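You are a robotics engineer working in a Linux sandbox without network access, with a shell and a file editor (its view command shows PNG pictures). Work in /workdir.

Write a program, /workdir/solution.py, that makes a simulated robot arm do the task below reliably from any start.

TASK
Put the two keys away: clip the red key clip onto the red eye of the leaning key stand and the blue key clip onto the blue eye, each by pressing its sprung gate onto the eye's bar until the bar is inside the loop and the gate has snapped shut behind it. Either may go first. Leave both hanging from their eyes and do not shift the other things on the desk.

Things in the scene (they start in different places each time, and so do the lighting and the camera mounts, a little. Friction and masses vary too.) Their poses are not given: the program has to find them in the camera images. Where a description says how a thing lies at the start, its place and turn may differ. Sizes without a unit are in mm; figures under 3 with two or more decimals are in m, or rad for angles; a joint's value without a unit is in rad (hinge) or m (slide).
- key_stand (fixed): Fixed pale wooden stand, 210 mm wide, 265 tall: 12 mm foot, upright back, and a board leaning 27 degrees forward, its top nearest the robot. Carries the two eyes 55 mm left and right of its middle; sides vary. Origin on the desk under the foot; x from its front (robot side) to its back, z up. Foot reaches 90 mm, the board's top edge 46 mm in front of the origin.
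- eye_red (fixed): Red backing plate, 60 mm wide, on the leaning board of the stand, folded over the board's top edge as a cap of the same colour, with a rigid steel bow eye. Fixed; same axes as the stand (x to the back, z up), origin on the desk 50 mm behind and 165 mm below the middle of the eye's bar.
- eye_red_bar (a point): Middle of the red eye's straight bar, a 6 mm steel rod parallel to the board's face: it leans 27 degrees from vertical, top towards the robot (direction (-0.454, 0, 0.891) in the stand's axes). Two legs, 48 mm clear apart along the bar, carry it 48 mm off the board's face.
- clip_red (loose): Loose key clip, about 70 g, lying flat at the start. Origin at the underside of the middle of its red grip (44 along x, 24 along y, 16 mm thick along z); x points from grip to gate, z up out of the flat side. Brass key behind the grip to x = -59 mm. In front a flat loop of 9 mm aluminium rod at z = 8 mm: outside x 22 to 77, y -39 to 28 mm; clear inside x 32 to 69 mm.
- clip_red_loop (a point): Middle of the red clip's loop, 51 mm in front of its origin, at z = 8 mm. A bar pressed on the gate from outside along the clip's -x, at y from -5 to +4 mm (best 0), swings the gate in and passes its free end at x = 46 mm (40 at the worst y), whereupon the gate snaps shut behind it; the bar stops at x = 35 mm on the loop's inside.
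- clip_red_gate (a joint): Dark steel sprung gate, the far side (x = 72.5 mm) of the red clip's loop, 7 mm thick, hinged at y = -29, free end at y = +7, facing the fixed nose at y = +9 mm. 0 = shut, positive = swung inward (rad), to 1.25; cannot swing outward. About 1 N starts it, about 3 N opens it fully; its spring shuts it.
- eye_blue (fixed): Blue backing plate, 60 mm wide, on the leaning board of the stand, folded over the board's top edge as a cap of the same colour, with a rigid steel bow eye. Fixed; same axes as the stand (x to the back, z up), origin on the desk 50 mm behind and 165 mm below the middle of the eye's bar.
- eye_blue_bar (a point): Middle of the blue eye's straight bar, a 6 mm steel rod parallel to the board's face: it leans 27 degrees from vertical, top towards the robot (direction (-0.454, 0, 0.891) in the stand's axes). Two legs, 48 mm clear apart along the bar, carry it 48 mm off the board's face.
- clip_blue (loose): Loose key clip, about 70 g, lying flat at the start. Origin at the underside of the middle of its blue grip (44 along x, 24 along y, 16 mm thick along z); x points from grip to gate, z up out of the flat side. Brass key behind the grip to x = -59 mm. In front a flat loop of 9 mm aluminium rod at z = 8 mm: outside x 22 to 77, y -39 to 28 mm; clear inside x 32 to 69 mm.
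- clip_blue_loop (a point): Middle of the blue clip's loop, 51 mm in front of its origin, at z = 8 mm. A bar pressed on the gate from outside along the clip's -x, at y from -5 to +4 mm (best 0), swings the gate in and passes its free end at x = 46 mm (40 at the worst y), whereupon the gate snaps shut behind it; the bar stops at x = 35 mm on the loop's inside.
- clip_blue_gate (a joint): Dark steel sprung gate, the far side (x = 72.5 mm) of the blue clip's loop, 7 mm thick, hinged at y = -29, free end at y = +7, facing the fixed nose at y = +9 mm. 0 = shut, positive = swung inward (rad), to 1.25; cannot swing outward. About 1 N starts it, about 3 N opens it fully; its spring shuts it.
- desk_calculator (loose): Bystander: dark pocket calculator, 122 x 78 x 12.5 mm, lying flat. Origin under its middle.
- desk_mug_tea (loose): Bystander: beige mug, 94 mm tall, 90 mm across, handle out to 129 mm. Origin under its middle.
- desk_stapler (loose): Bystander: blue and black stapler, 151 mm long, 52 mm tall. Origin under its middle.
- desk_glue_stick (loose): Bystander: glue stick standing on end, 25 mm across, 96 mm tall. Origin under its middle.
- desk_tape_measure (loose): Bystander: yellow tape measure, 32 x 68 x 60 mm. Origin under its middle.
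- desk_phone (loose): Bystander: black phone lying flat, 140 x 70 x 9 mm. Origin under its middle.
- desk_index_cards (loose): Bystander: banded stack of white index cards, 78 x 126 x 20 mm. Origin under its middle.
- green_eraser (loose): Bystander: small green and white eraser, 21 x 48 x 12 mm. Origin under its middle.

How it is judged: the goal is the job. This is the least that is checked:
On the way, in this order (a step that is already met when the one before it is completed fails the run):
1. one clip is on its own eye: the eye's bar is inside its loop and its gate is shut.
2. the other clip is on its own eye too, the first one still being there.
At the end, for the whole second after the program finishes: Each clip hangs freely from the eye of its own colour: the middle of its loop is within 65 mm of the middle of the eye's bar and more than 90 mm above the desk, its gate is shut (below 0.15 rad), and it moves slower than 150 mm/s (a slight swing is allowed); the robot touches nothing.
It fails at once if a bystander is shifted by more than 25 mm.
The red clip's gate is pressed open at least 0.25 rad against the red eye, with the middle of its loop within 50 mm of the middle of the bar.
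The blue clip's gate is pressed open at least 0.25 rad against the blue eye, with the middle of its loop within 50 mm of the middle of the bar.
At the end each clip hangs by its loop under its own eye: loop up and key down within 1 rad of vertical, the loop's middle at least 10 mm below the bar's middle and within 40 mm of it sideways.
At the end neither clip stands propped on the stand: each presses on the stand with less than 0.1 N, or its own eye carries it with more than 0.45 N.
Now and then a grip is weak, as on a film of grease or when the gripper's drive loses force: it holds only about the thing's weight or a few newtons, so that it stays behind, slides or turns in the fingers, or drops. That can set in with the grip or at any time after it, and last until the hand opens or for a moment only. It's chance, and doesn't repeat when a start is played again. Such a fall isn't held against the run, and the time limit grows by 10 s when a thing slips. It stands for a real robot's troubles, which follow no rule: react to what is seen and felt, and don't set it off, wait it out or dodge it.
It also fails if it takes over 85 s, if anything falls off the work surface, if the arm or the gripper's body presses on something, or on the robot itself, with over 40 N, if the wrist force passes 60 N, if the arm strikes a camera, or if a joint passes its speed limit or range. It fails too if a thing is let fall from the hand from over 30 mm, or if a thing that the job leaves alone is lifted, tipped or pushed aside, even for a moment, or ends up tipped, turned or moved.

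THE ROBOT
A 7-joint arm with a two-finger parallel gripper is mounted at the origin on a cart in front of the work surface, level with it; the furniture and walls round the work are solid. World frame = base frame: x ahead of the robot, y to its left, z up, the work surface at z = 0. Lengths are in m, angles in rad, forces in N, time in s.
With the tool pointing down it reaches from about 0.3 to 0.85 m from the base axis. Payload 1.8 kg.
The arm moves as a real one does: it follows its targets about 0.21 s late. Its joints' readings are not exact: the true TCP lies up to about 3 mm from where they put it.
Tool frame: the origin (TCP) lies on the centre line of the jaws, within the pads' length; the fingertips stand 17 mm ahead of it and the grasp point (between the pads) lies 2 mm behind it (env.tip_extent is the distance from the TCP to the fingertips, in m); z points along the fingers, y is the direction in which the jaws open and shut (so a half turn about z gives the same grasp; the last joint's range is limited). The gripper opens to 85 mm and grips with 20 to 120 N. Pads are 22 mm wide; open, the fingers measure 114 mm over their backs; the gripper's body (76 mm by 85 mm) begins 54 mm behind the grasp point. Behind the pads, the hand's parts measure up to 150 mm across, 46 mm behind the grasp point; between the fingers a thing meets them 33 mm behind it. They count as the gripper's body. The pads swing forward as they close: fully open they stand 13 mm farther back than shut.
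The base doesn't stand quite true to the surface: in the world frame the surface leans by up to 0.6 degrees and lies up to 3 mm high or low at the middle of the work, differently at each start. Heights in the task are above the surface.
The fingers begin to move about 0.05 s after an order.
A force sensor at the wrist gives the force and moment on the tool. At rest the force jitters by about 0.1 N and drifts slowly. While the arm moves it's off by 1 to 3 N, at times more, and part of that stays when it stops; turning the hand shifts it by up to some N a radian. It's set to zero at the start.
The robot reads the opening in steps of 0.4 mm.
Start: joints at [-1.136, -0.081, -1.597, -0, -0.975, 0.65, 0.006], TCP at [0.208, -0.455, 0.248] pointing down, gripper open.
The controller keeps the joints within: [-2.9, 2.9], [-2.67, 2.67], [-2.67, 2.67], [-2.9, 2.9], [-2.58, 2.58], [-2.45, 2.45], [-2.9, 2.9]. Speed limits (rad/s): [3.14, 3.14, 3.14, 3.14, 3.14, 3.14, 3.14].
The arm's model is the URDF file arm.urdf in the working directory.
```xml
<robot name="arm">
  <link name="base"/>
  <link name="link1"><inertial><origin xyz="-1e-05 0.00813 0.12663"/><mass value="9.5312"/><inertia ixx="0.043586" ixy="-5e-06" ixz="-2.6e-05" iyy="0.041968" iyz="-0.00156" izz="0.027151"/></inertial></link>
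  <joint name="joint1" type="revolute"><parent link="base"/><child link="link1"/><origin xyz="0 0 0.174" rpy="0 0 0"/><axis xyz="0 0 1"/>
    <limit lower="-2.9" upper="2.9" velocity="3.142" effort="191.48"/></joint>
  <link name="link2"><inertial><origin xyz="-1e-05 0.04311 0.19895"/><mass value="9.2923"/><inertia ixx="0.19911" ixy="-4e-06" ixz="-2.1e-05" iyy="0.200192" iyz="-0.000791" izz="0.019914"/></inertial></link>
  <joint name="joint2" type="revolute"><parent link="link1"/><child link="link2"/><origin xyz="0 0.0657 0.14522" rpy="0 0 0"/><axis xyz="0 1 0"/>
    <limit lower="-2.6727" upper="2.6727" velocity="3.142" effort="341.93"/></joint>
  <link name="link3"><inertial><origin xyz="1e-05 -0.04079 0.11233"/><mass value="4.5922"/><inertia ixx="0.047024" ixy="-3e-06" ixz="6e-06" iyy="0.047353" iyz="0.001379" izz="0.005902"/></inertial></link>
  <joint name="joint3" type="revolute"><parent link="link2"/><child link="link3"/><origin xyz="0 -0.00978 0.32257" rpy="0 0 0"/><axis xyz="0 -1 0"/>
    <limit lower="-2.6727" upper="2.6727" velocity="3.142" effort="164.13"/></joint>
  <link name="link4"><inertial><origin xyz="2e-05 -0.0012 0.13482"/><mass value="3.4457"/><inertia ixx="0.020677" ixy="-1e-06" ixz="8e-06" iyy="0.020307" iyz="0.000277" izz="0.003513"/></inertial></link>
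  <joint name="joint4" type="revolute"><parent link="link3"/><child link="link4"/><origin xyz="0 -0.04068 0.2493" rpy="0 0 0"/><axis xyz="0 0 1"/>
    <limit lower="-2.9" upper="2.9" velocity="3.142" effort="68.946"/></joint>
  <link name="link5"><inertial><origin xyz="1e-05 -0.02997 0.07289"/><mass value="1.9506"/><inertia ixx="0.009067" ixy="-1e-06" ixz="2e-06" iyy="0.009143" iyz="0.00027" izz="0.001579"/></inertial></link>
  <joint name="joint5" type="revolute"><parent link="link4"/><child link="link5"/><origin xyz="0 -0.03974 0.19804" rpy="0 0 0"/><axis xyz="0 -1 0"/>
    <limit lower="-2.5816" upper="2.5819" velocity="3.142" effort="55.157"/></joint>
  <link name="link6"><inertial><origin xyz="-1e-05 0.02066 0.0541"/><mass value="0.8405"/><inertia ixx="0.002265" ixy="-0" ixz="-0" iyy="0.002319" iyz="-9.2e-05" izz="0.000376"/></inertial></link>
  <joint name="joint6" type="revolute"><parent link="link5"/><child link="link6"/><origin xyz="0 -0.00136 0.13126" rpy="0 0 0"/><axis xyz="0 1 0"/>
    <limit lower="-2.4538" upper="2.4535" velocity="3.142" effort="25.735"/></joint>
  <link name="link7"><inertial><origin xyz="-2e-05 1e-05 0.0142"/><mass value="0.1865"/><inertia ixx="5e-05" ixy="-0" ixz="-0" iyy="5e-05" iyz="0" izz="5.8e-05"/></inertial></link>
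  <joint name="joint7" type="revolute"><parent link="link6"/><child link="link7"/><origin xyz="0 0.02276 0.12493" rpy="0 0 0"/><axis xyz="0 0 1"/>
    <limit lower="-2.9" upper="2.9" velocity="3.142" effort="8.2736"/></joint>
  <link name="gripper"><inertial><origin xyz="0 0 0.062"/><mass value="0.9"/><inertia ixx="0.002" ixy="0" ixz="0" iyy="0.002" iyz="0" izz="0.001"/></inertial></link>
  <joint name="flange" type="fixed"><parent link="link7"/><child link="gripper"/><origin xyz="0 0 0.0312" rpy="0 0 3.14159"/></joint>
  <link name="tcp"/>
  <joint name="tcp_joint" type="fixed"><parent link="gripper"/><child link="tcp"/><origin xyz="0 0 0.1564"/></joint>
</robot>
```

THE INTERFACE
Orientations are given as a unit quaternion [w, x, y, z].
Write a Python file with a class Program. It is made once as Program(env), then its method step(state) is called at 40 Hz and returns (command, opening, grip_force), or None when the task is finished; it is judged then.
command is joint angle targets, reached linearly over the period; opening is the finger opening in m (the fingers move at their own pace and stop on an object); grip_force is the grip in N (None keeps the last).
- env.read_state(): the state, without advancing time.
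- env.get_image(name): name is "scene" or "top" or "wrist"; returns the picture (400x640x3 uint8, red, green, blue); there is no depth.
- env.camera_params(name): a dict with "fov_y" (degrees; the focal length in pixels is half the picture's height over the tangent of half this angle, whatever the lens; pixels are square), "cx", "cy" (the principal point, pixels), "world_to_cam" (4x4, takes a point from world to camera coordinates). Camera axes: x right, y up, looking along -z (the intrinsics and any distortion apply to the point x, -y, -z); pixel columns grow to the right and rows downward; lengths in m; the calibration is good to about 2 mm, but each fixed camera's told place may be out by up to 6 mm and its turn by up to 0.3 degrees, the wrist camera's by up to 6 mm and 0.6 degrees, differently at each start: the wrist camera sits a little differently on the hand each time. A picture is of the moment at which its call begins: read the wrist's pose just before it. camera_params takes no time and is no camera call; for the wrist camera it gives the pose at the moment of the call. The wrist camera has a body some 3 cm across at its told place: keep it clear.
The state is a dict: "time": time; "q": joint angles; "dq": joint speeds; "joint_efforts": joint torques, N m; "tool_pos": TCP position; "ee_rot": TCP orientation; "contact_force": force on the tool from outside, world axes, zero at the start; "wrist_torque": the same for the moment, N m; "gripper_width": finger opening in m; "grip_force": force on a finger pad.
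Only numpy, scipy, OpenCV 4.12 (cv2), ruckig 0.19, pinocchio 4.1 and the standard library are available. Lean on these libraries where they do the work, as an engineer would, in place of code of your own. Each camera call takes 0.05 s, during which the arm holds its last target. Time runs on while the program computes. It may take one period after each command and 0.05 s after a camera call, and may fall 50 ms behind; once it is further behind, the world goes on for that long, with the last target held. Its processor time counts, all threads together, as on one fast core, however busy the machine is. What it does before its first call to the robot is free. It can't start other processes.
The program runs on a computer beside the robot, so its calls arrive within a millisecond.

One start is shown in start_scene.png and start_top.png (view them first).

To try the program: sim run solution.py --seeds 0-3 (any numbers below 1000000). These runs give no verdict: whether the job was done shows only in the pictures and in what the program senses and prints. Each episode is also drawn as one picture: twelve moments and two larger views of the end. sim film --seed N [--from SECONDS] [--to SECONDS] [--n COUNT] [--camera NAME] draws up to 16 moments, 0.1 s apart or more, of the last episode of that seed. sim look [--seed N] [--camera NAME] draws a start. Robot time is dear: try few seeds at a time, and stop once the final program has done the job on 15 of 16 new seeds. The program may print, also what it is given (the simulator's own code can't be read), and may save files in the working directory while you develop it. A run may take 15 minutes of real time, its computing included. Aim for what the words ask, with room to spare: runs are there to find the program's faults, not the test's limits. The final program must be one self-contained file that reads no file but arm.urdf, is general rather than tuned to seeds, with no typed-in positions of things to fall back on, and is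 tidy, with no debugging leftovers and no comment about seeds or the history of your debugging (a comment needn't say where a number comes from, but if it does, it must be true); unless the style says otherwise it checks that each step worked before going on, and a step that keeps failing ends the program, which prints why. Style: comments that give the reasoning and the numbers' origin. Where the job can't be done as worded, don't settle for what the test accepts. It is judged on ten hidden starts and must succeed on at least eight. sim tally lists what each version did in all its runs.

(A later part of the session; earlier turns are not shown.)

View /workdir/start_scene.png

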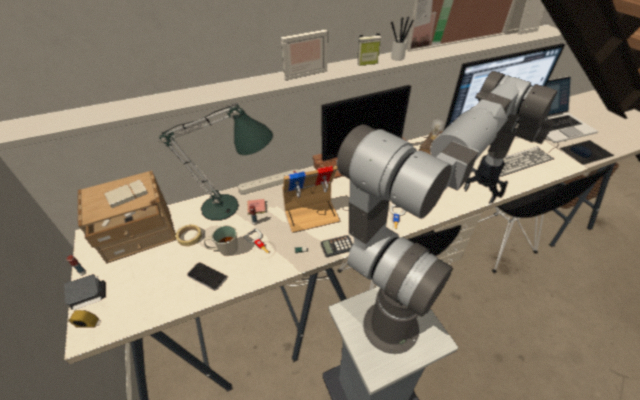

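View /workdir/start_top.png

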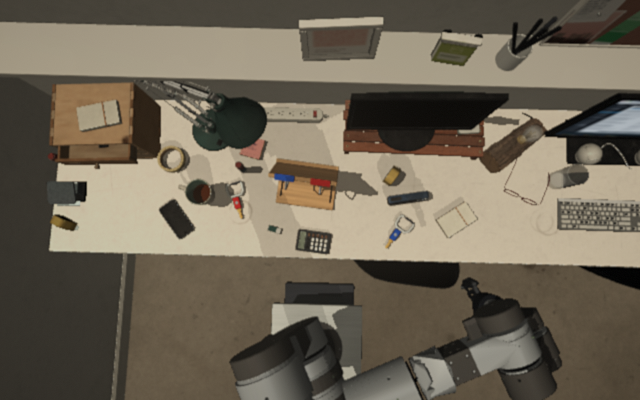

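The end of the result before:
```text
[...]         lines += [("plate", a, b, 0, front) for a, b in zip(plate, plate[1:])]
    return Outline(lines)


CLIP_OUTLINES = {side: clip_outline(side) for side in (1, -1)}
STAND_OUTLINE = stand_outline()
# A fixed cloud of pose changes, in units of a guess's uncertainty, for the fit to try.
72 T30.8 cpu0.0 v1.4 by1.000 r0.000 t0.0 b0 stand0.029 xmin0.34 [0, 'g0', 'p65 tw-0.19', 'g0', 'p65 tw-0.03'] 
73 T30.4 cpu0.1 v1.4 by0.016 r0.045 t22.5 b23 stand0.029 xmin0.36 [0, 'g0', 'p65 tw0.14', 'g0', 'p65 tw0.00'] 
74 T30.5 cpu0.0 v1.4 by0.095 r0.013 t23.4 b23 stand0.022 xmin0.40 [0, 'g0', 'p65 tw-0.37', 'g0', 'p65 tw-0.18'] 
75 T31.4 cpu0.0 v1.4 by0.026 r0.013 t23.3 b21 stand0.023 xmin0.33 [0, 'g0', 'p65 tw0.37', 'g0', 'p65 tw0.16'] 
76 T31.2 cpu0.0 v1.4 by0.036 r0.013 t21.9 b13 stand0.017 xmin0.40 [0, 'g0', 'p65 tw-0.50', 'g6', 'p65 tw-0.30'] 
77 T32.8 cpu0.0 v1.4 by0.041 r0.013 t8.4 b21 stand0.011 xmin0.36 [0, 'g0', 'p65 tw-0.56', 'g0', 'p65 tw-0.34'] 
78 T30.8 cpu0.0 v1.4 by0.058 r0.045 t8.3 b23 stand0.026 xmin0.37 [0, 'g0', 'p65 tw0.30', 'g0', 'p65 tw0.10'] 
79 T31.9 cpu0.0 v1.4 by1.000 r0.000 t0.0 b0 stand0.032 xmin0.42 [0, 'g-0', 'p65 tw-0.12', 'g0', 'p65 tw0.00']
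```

```bash
cd /workdir && md5sum solution.py && sim run solution.py --seeds 100-103 2>&1 | tail -40
```

```text
186a3e86ac9ce744c02cf44ae12a4ac4  solution.py
seed 100: ran (38.85 s)
  peaks (forces smoothed over 0.04 s; joint_speed as a share of its limit): {'wrist_N': 11.5, 'joint_speed': 0.45}
  printed:
    Both clips hang on their eyes at 37.5 s.
seed 101: ran (45.71 s, 0.06 s of it while the program computed)
  peaks (forces smoothed over 0.04 s; joint_speed as a share of its limit): {'wrist_N': 8.23, 'joint_speed': 0.45}
  printed:
    Both clips hang on their eyes at 44.4 s.
seed 102: ran (43.3 s)
  peaks (forces smoothed over 0.04 s; joint_speed as a share of its limit): {'wrist_N': 9.57, 'joint_speed': 0.45}
  printed:
    Both clips hang on their eyes at 42.0 s.
seed 103: ran (42.08 s)
  peaks (forces smoothed over 0.04 s; joint_speed as a share of its limit): {'wrist_N': 11.37, 'joint_speed': 0.45}
  printed:
    Both clips hang on their eyes at 40.7 s.
seed 100 drawn, picture: /workdir/pics/film_20_100.png
seed 101 drawn, picture: /workdir/pics/film_20_101.png
seed 102 drawn, picture: /workdir/pics/film_20_102.png
seed 103 drawn, picture: /workdir/pics/film_20_103.png
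4 run
```

View /workdir/pics/film_20_100.png

View /workdir/pics/film_20_101.png

View /workdir/pics/film_20_102.png

View /workdir/pics/film_20_103.png

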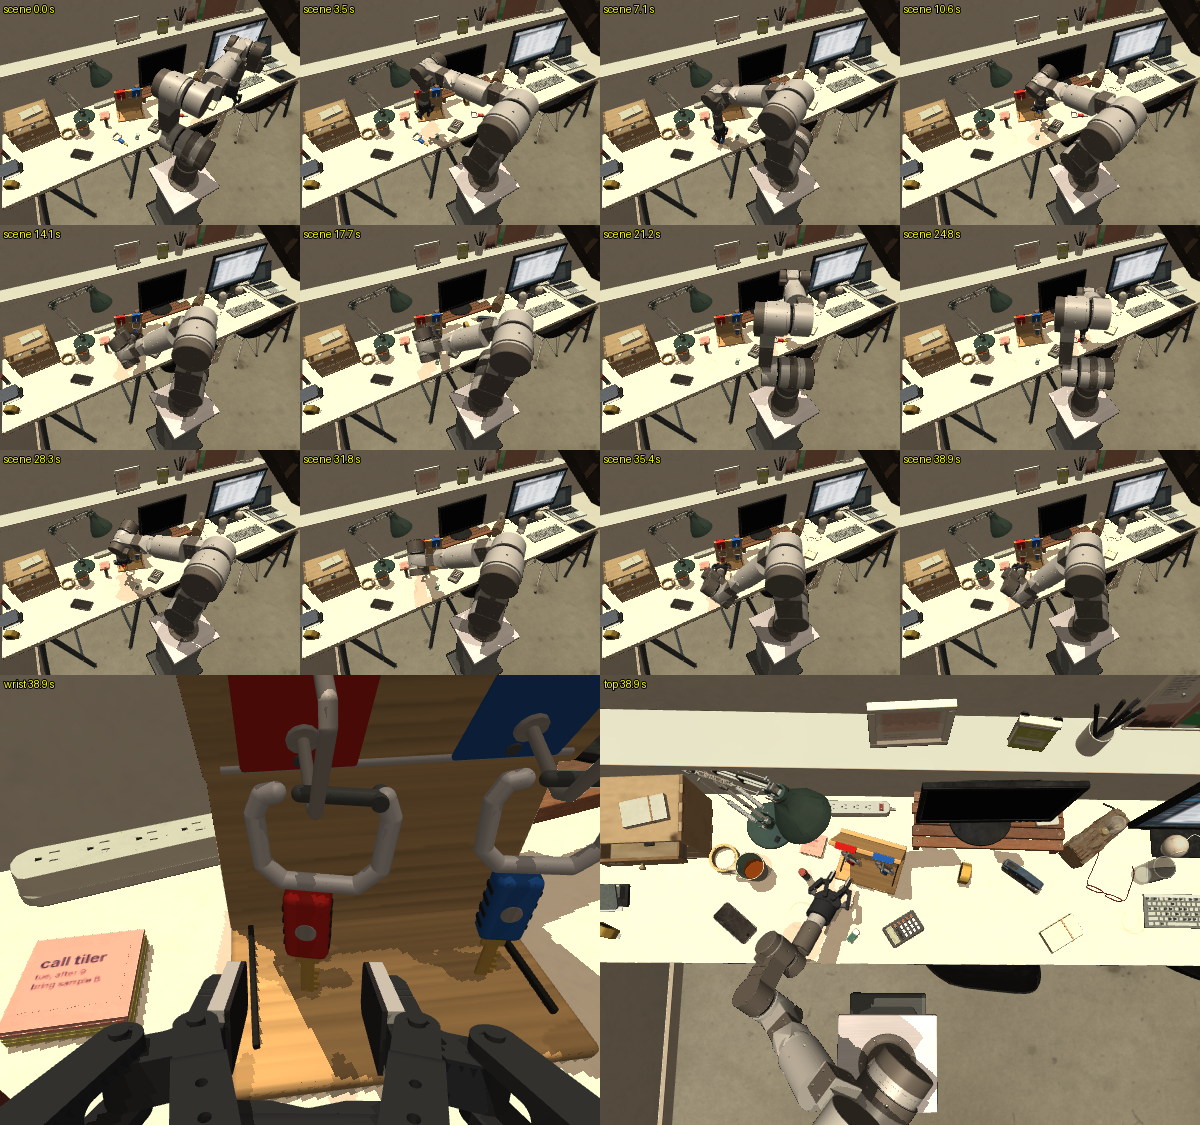

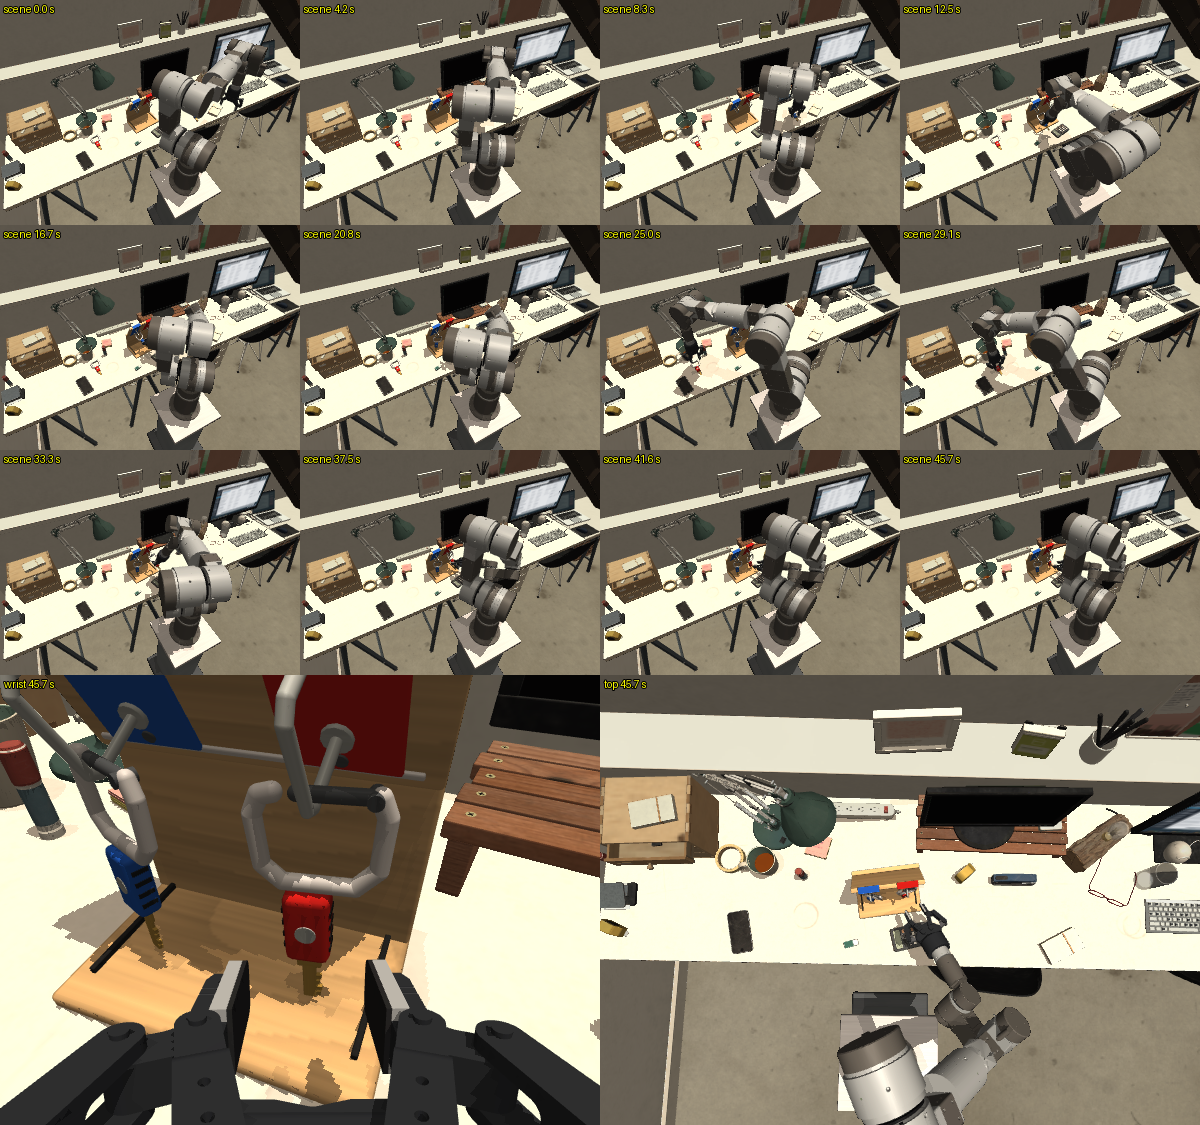

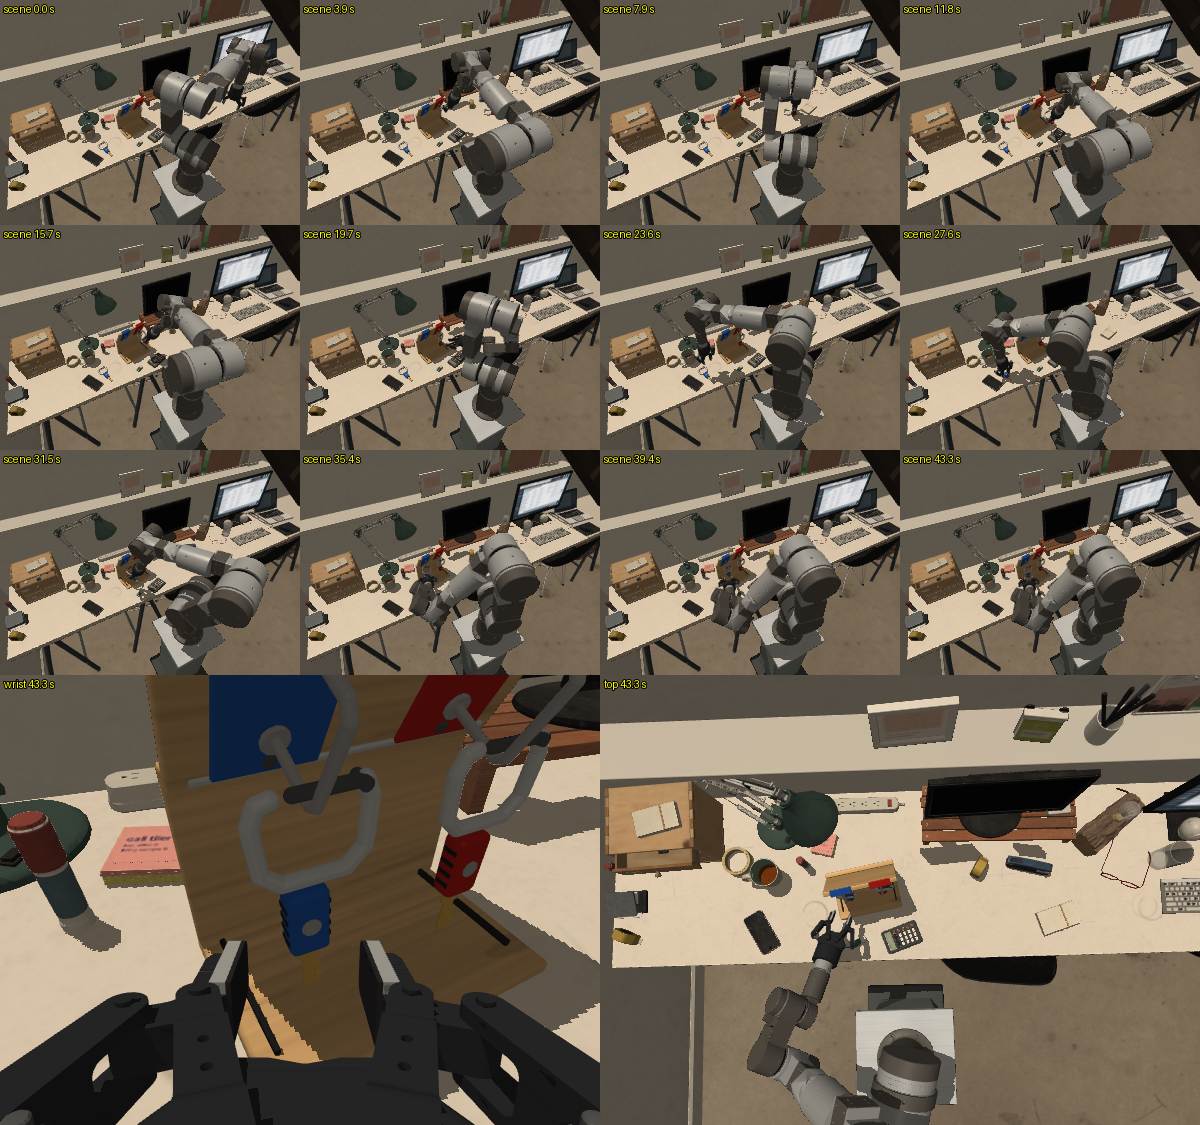

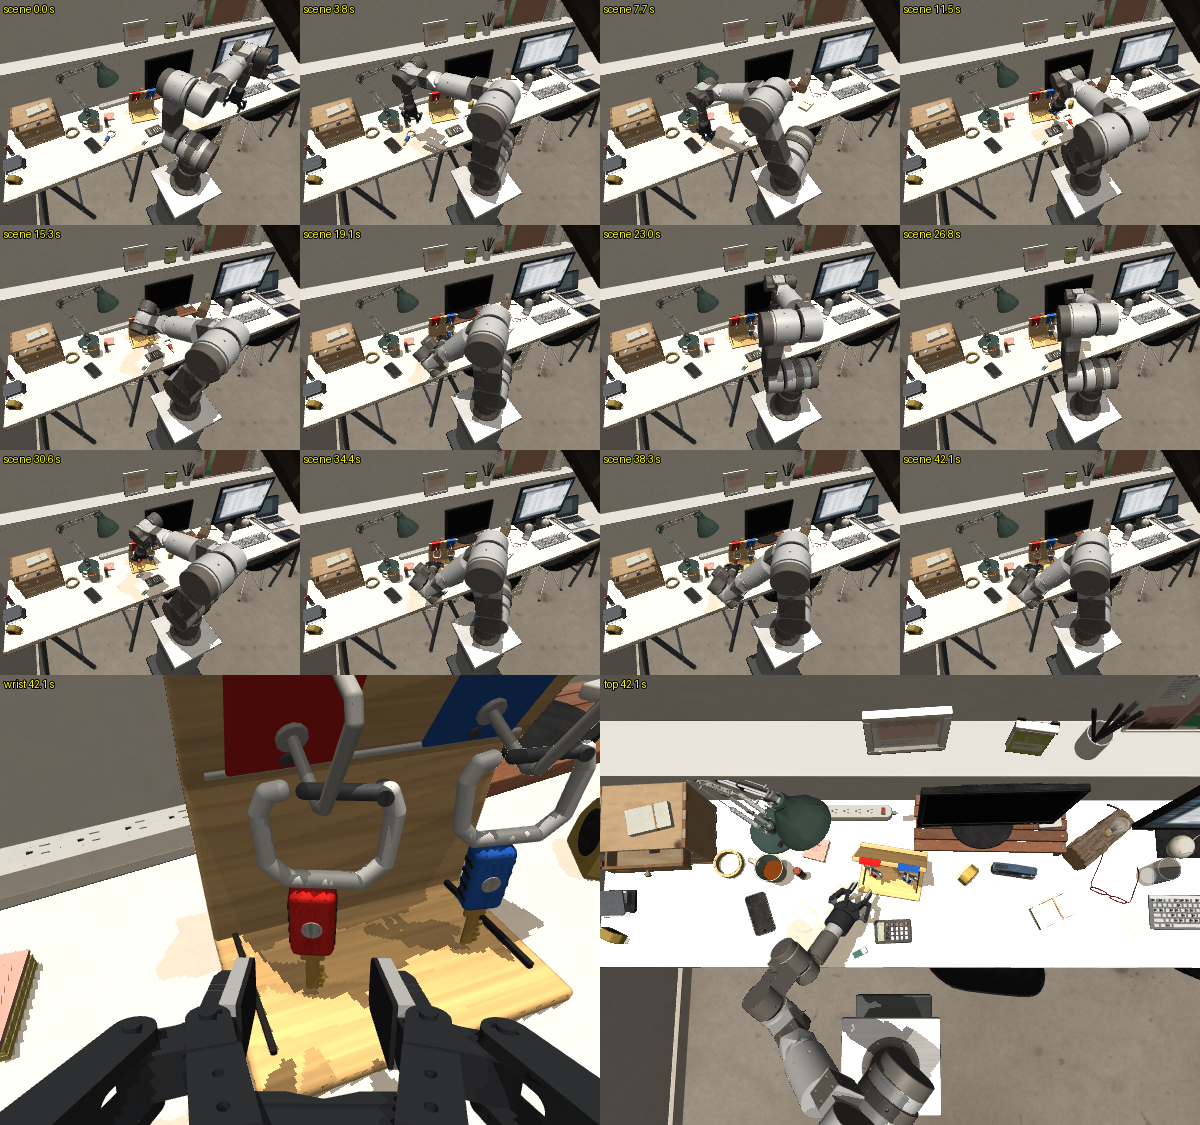

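```bash
cd /workdir && sim run solution.py --seeds 104-107 2>&1 | tail -40
```

```text
seed 104: ran (42.05 s)
  peaks (forces smoothed over 0.04 s; joint_speed as a share of its limit): {'wrist_N': 15.2, 'joint_speed': 0.45}
  printed:
    Both clips hang on their eyes at 40.7 s.
seed 105: ran (43.33 s)
  peaks (forces smoothed over 0.04 s; joint_speed as a share of its limit): {'wrist_N': 12.82, 'joint_speed': 0.45}
  printed:
    Both clips hang on their eyes at 42.0 s.
seed 106: ran (43.03 s)
  peaks (forces smoothed over 0.04 s; joint_speed as a share of its limit): {'wrist_N': 12.18, 'joint_speed': 0.45}
  printed:
    Both clips hang on their eyes at 41.7 s.
seed 107: ran (47.11 s, 0.06 s of it while the program computed)
  peaks (forces smoothed over 0.04 s; joint_speed as a share of its limit): {'wrist_N': 11.85, 'joint_speed': 0.45}
  printed:
    26.5 s, red clip: it dropped from the fingers
    Both clips hang on their eyes at 45.8 s.
seed 104 drawn, picture: /workdir/pics/film_24_104.png
seed 105 drawn, picture: /workdir/pics/film_24_105.png
seed 106 drawn, picture: /workdir/pics/film_24_106.png
seed 107 drawn, picture: /workdir/pics/film_24_107.png
4 run
```

View /workdir/pics/film_24_104.png

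View /workdir/pics/film_24_105.png

View /workdir/pics/film_24_106.png

View /workdir/pics/film_24_107.png

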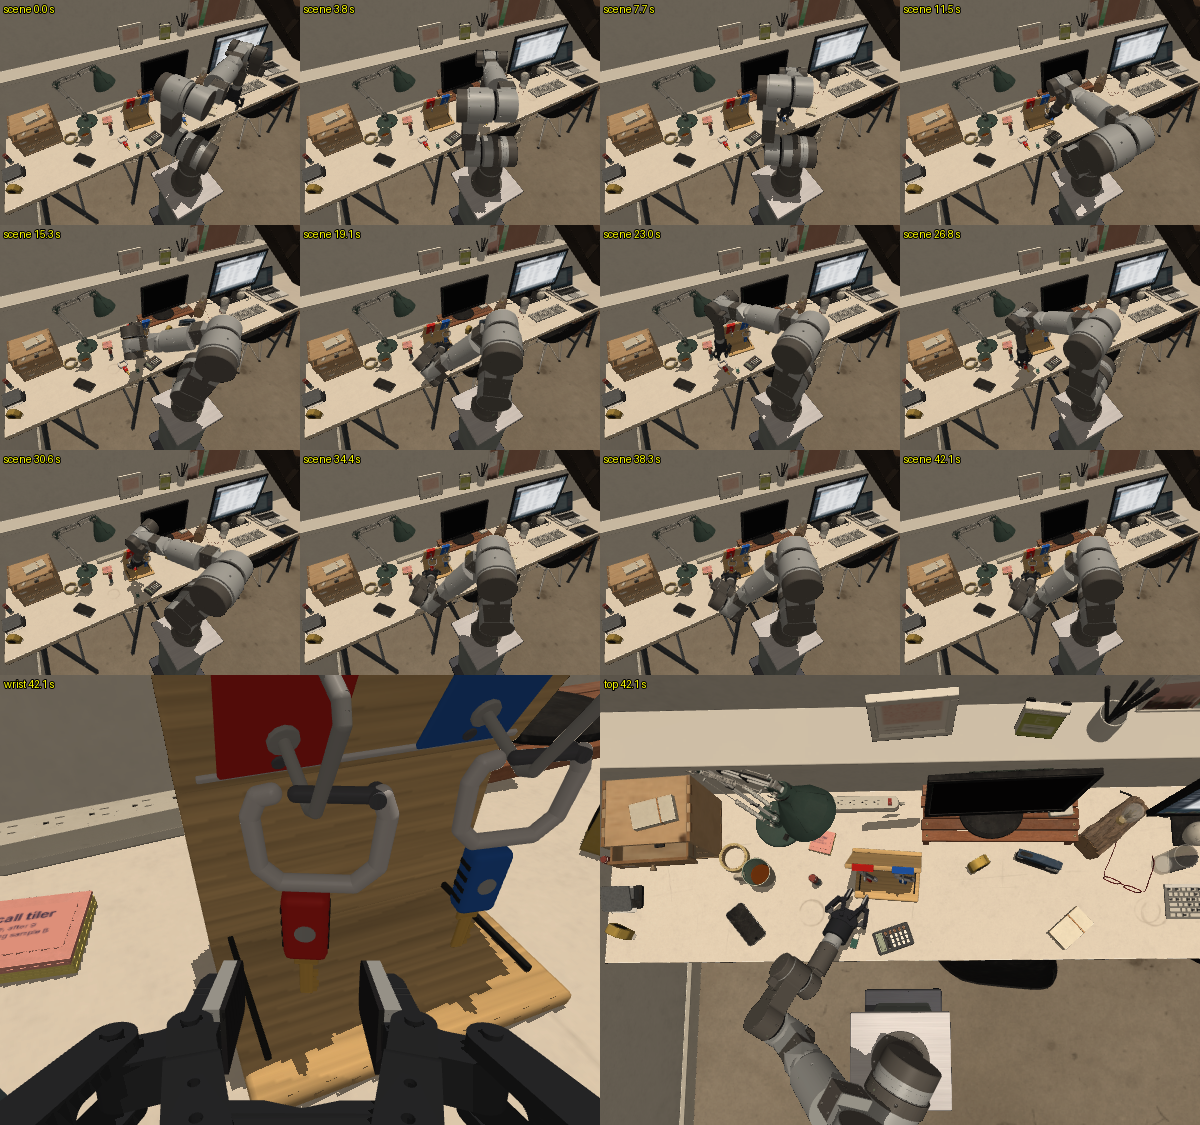

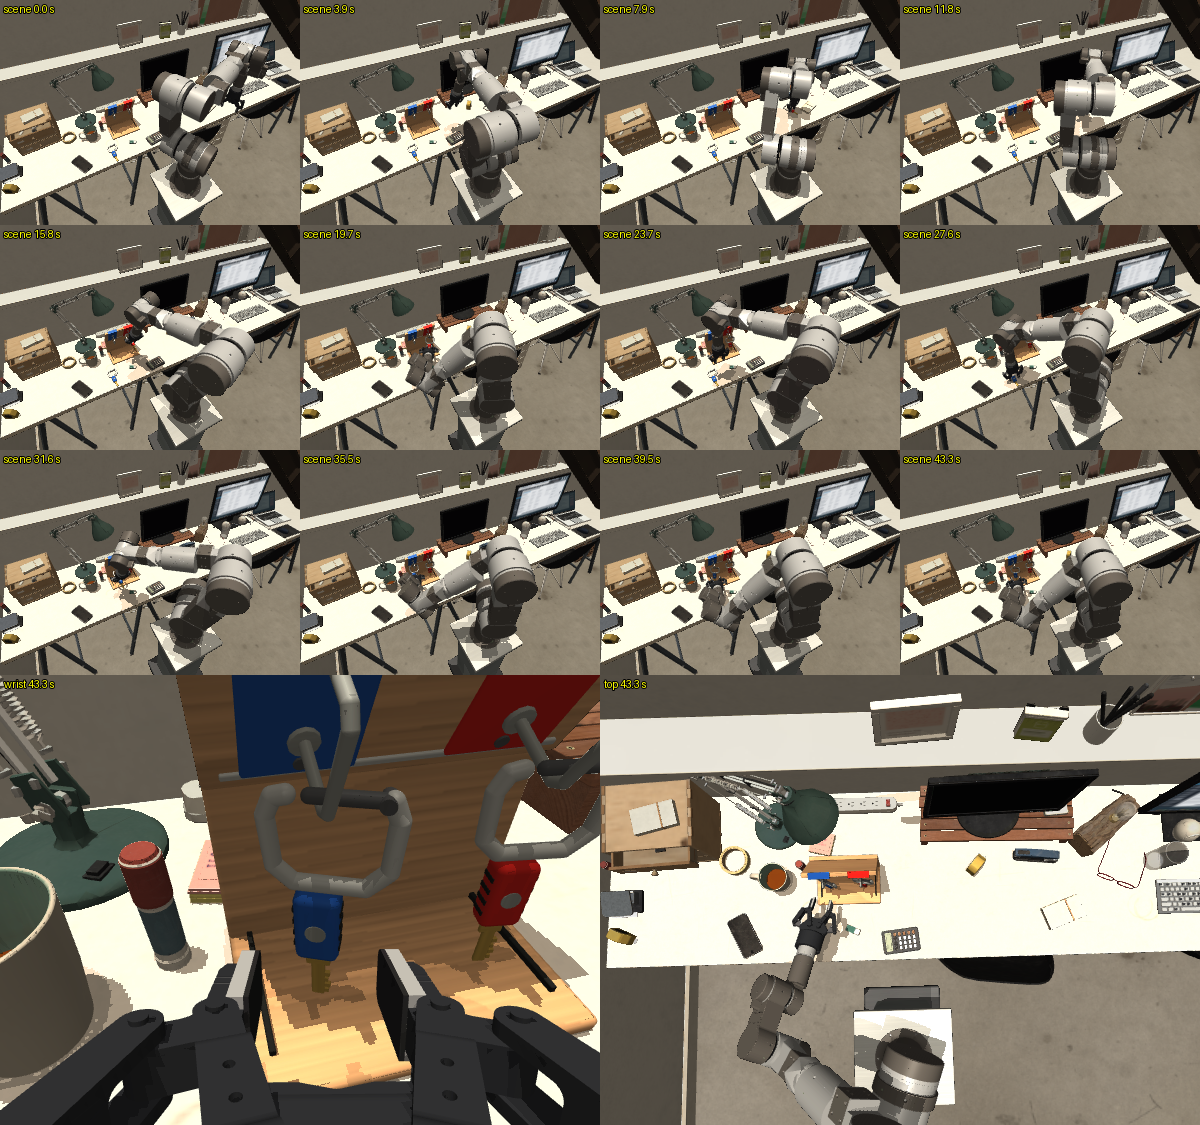

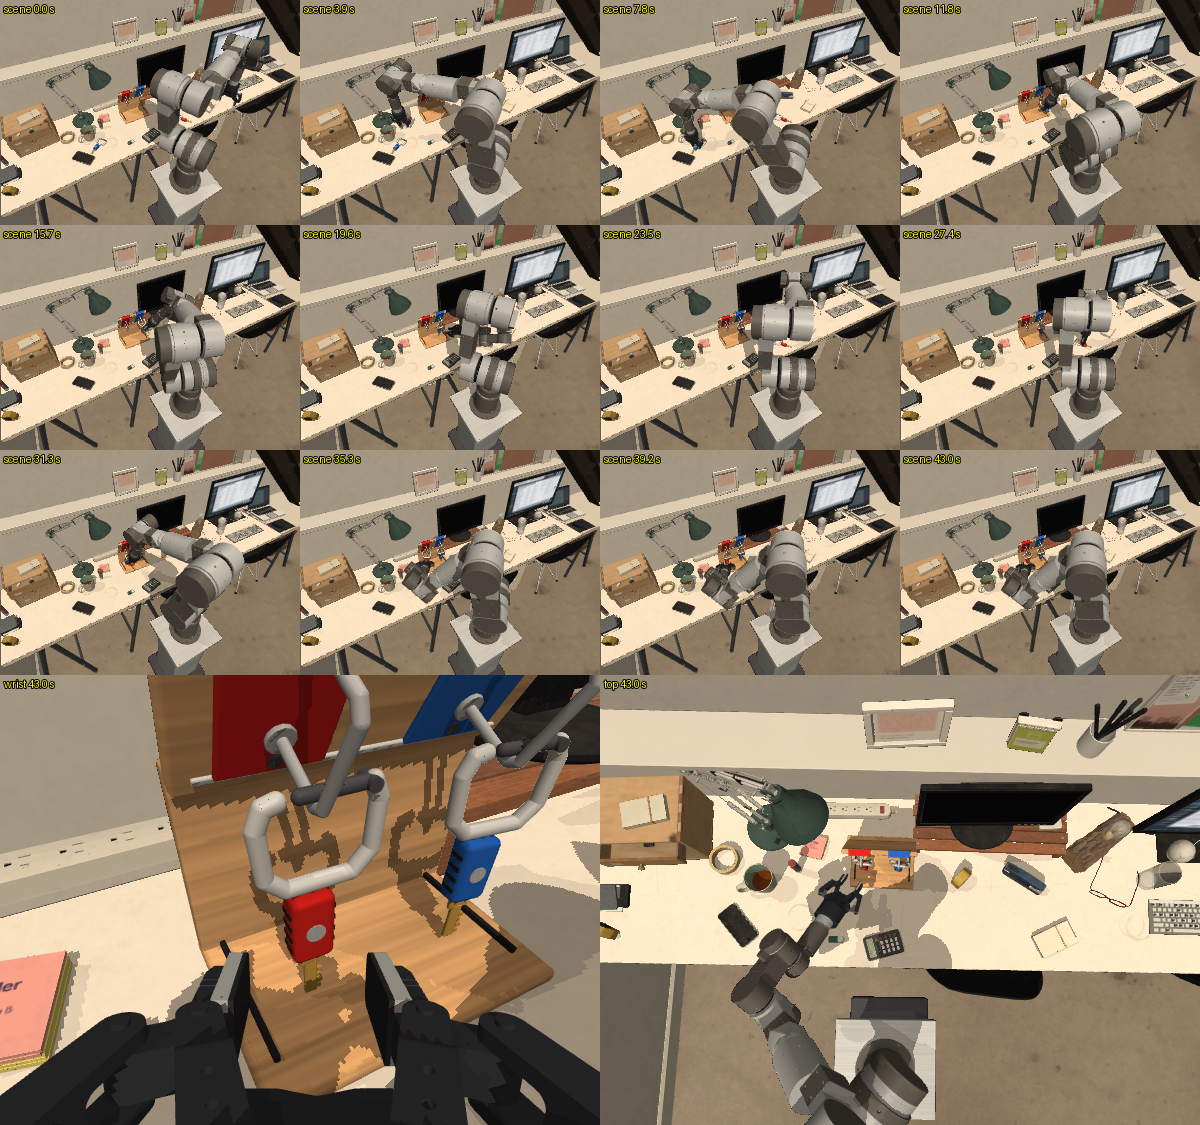

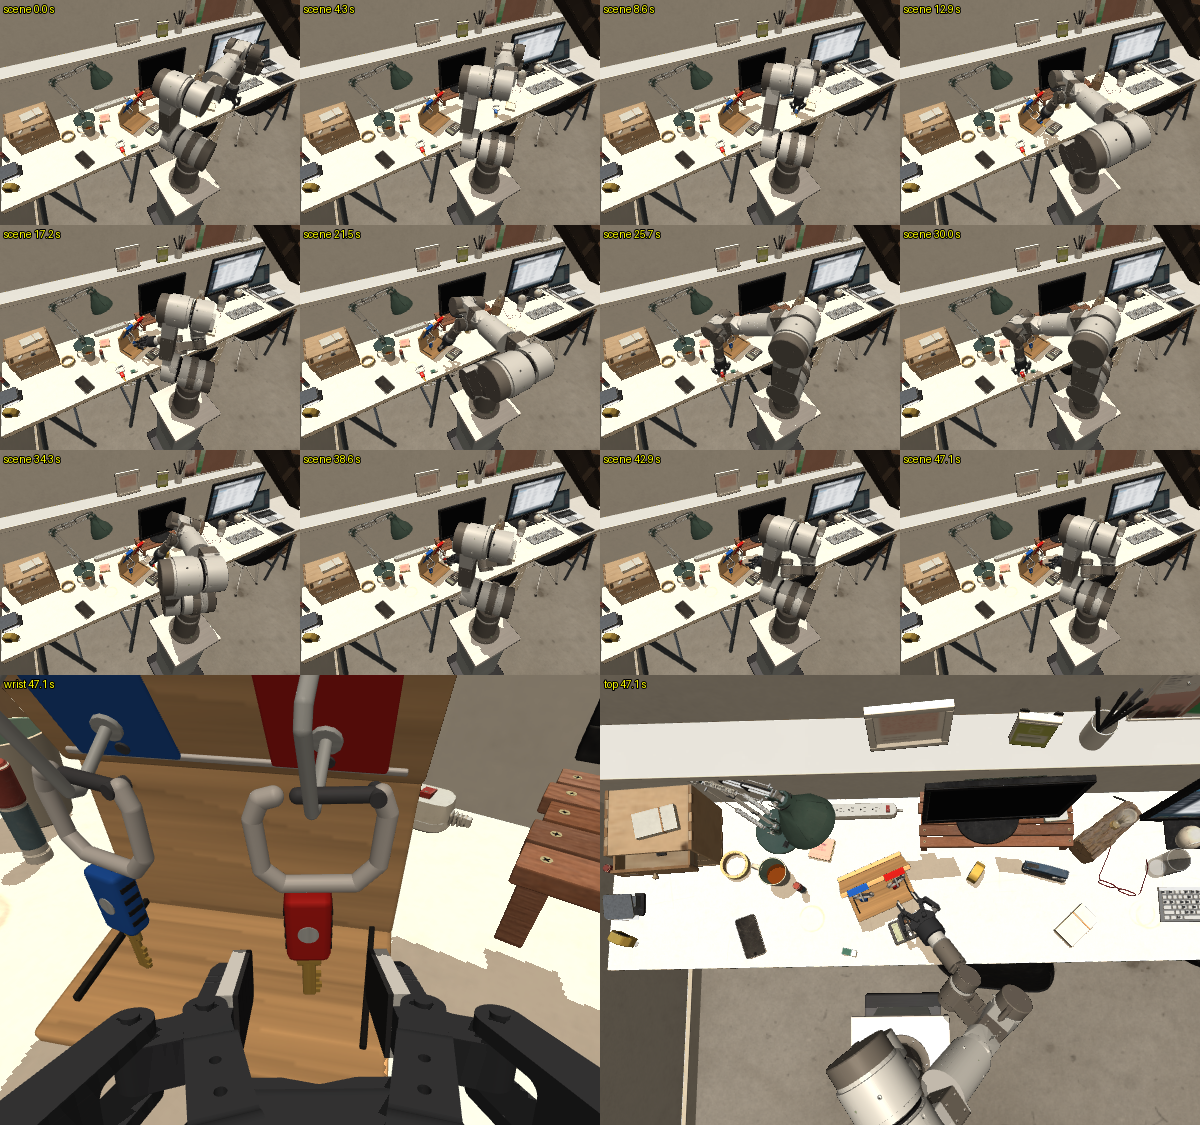

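```bash
cd /workdir && sim film --seed 107 --from 25.4 --to 28.4 --n 12 --camera wrist 2>&1 | tail -3; sim run solution.py --seeds 108-111 2>&1 | tail -40
```

```text
picture: /workdir/pics/part_2_107.png
seed 108: ran (40.8 s)
  peaks (forces smoothed over 0.04 s; joint_speed as a share of its limit): {'wrist_N': 12.66, 'joint_speed': 0.45}
  printed:
    Both clips hang on their eyes at 39.5 s.
seed 109: ran (42.48 s, 0.05 s of it while the program computed)
  peaks (forces smoothed over 0.04 s; joint_speed as a share of its limit): {'wrist_N': 10.57, 'joint_speed': 0.45}
  printed:
    Both clips hang on their eyes at 41.1 s.
seed 110: ran (41.93 s, 0.07 s of it while the program computed)
  peaks (forces smoothed over 0.04 s; joint_speed as a share of its limit): {'wrist_N': 9.3, 'joint_speed': 0.45}
  printed:
    Both clips hang on their eyes at 40.6 s.
seed 111: ran (40.98 s, 0.06 s of it while the program computed)
  peaks (forces smoothed over 0.04 s; joint_speed as a share of its limit): {'wrist_N': 10.49, 'joint_speed': 0.45}
  printed:
    Both clips hang on their eyes at 39.6 s.
seed 108 drawn, picture: /workdir/pics/film_28_108.png
seed 109 drawn, picture: /workdir/pics/film_28_109.png
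seed 110 drawn, picture: /workdir/pics/film_28_110.png
seed 111 drawn, picture: /workdir/pics/film_28_111.png
4 run
```

View /workdir/pics/part_2_107.png

```bash
cd /workdir && python3 -c "
import cv2,numpy as np
cv2.imwrite('m.png',np.vstack([cv2.imread(f'pics/film_28_{s}.png')[675:] for s in range(108,112)]))"
```

View /workdir/m.png

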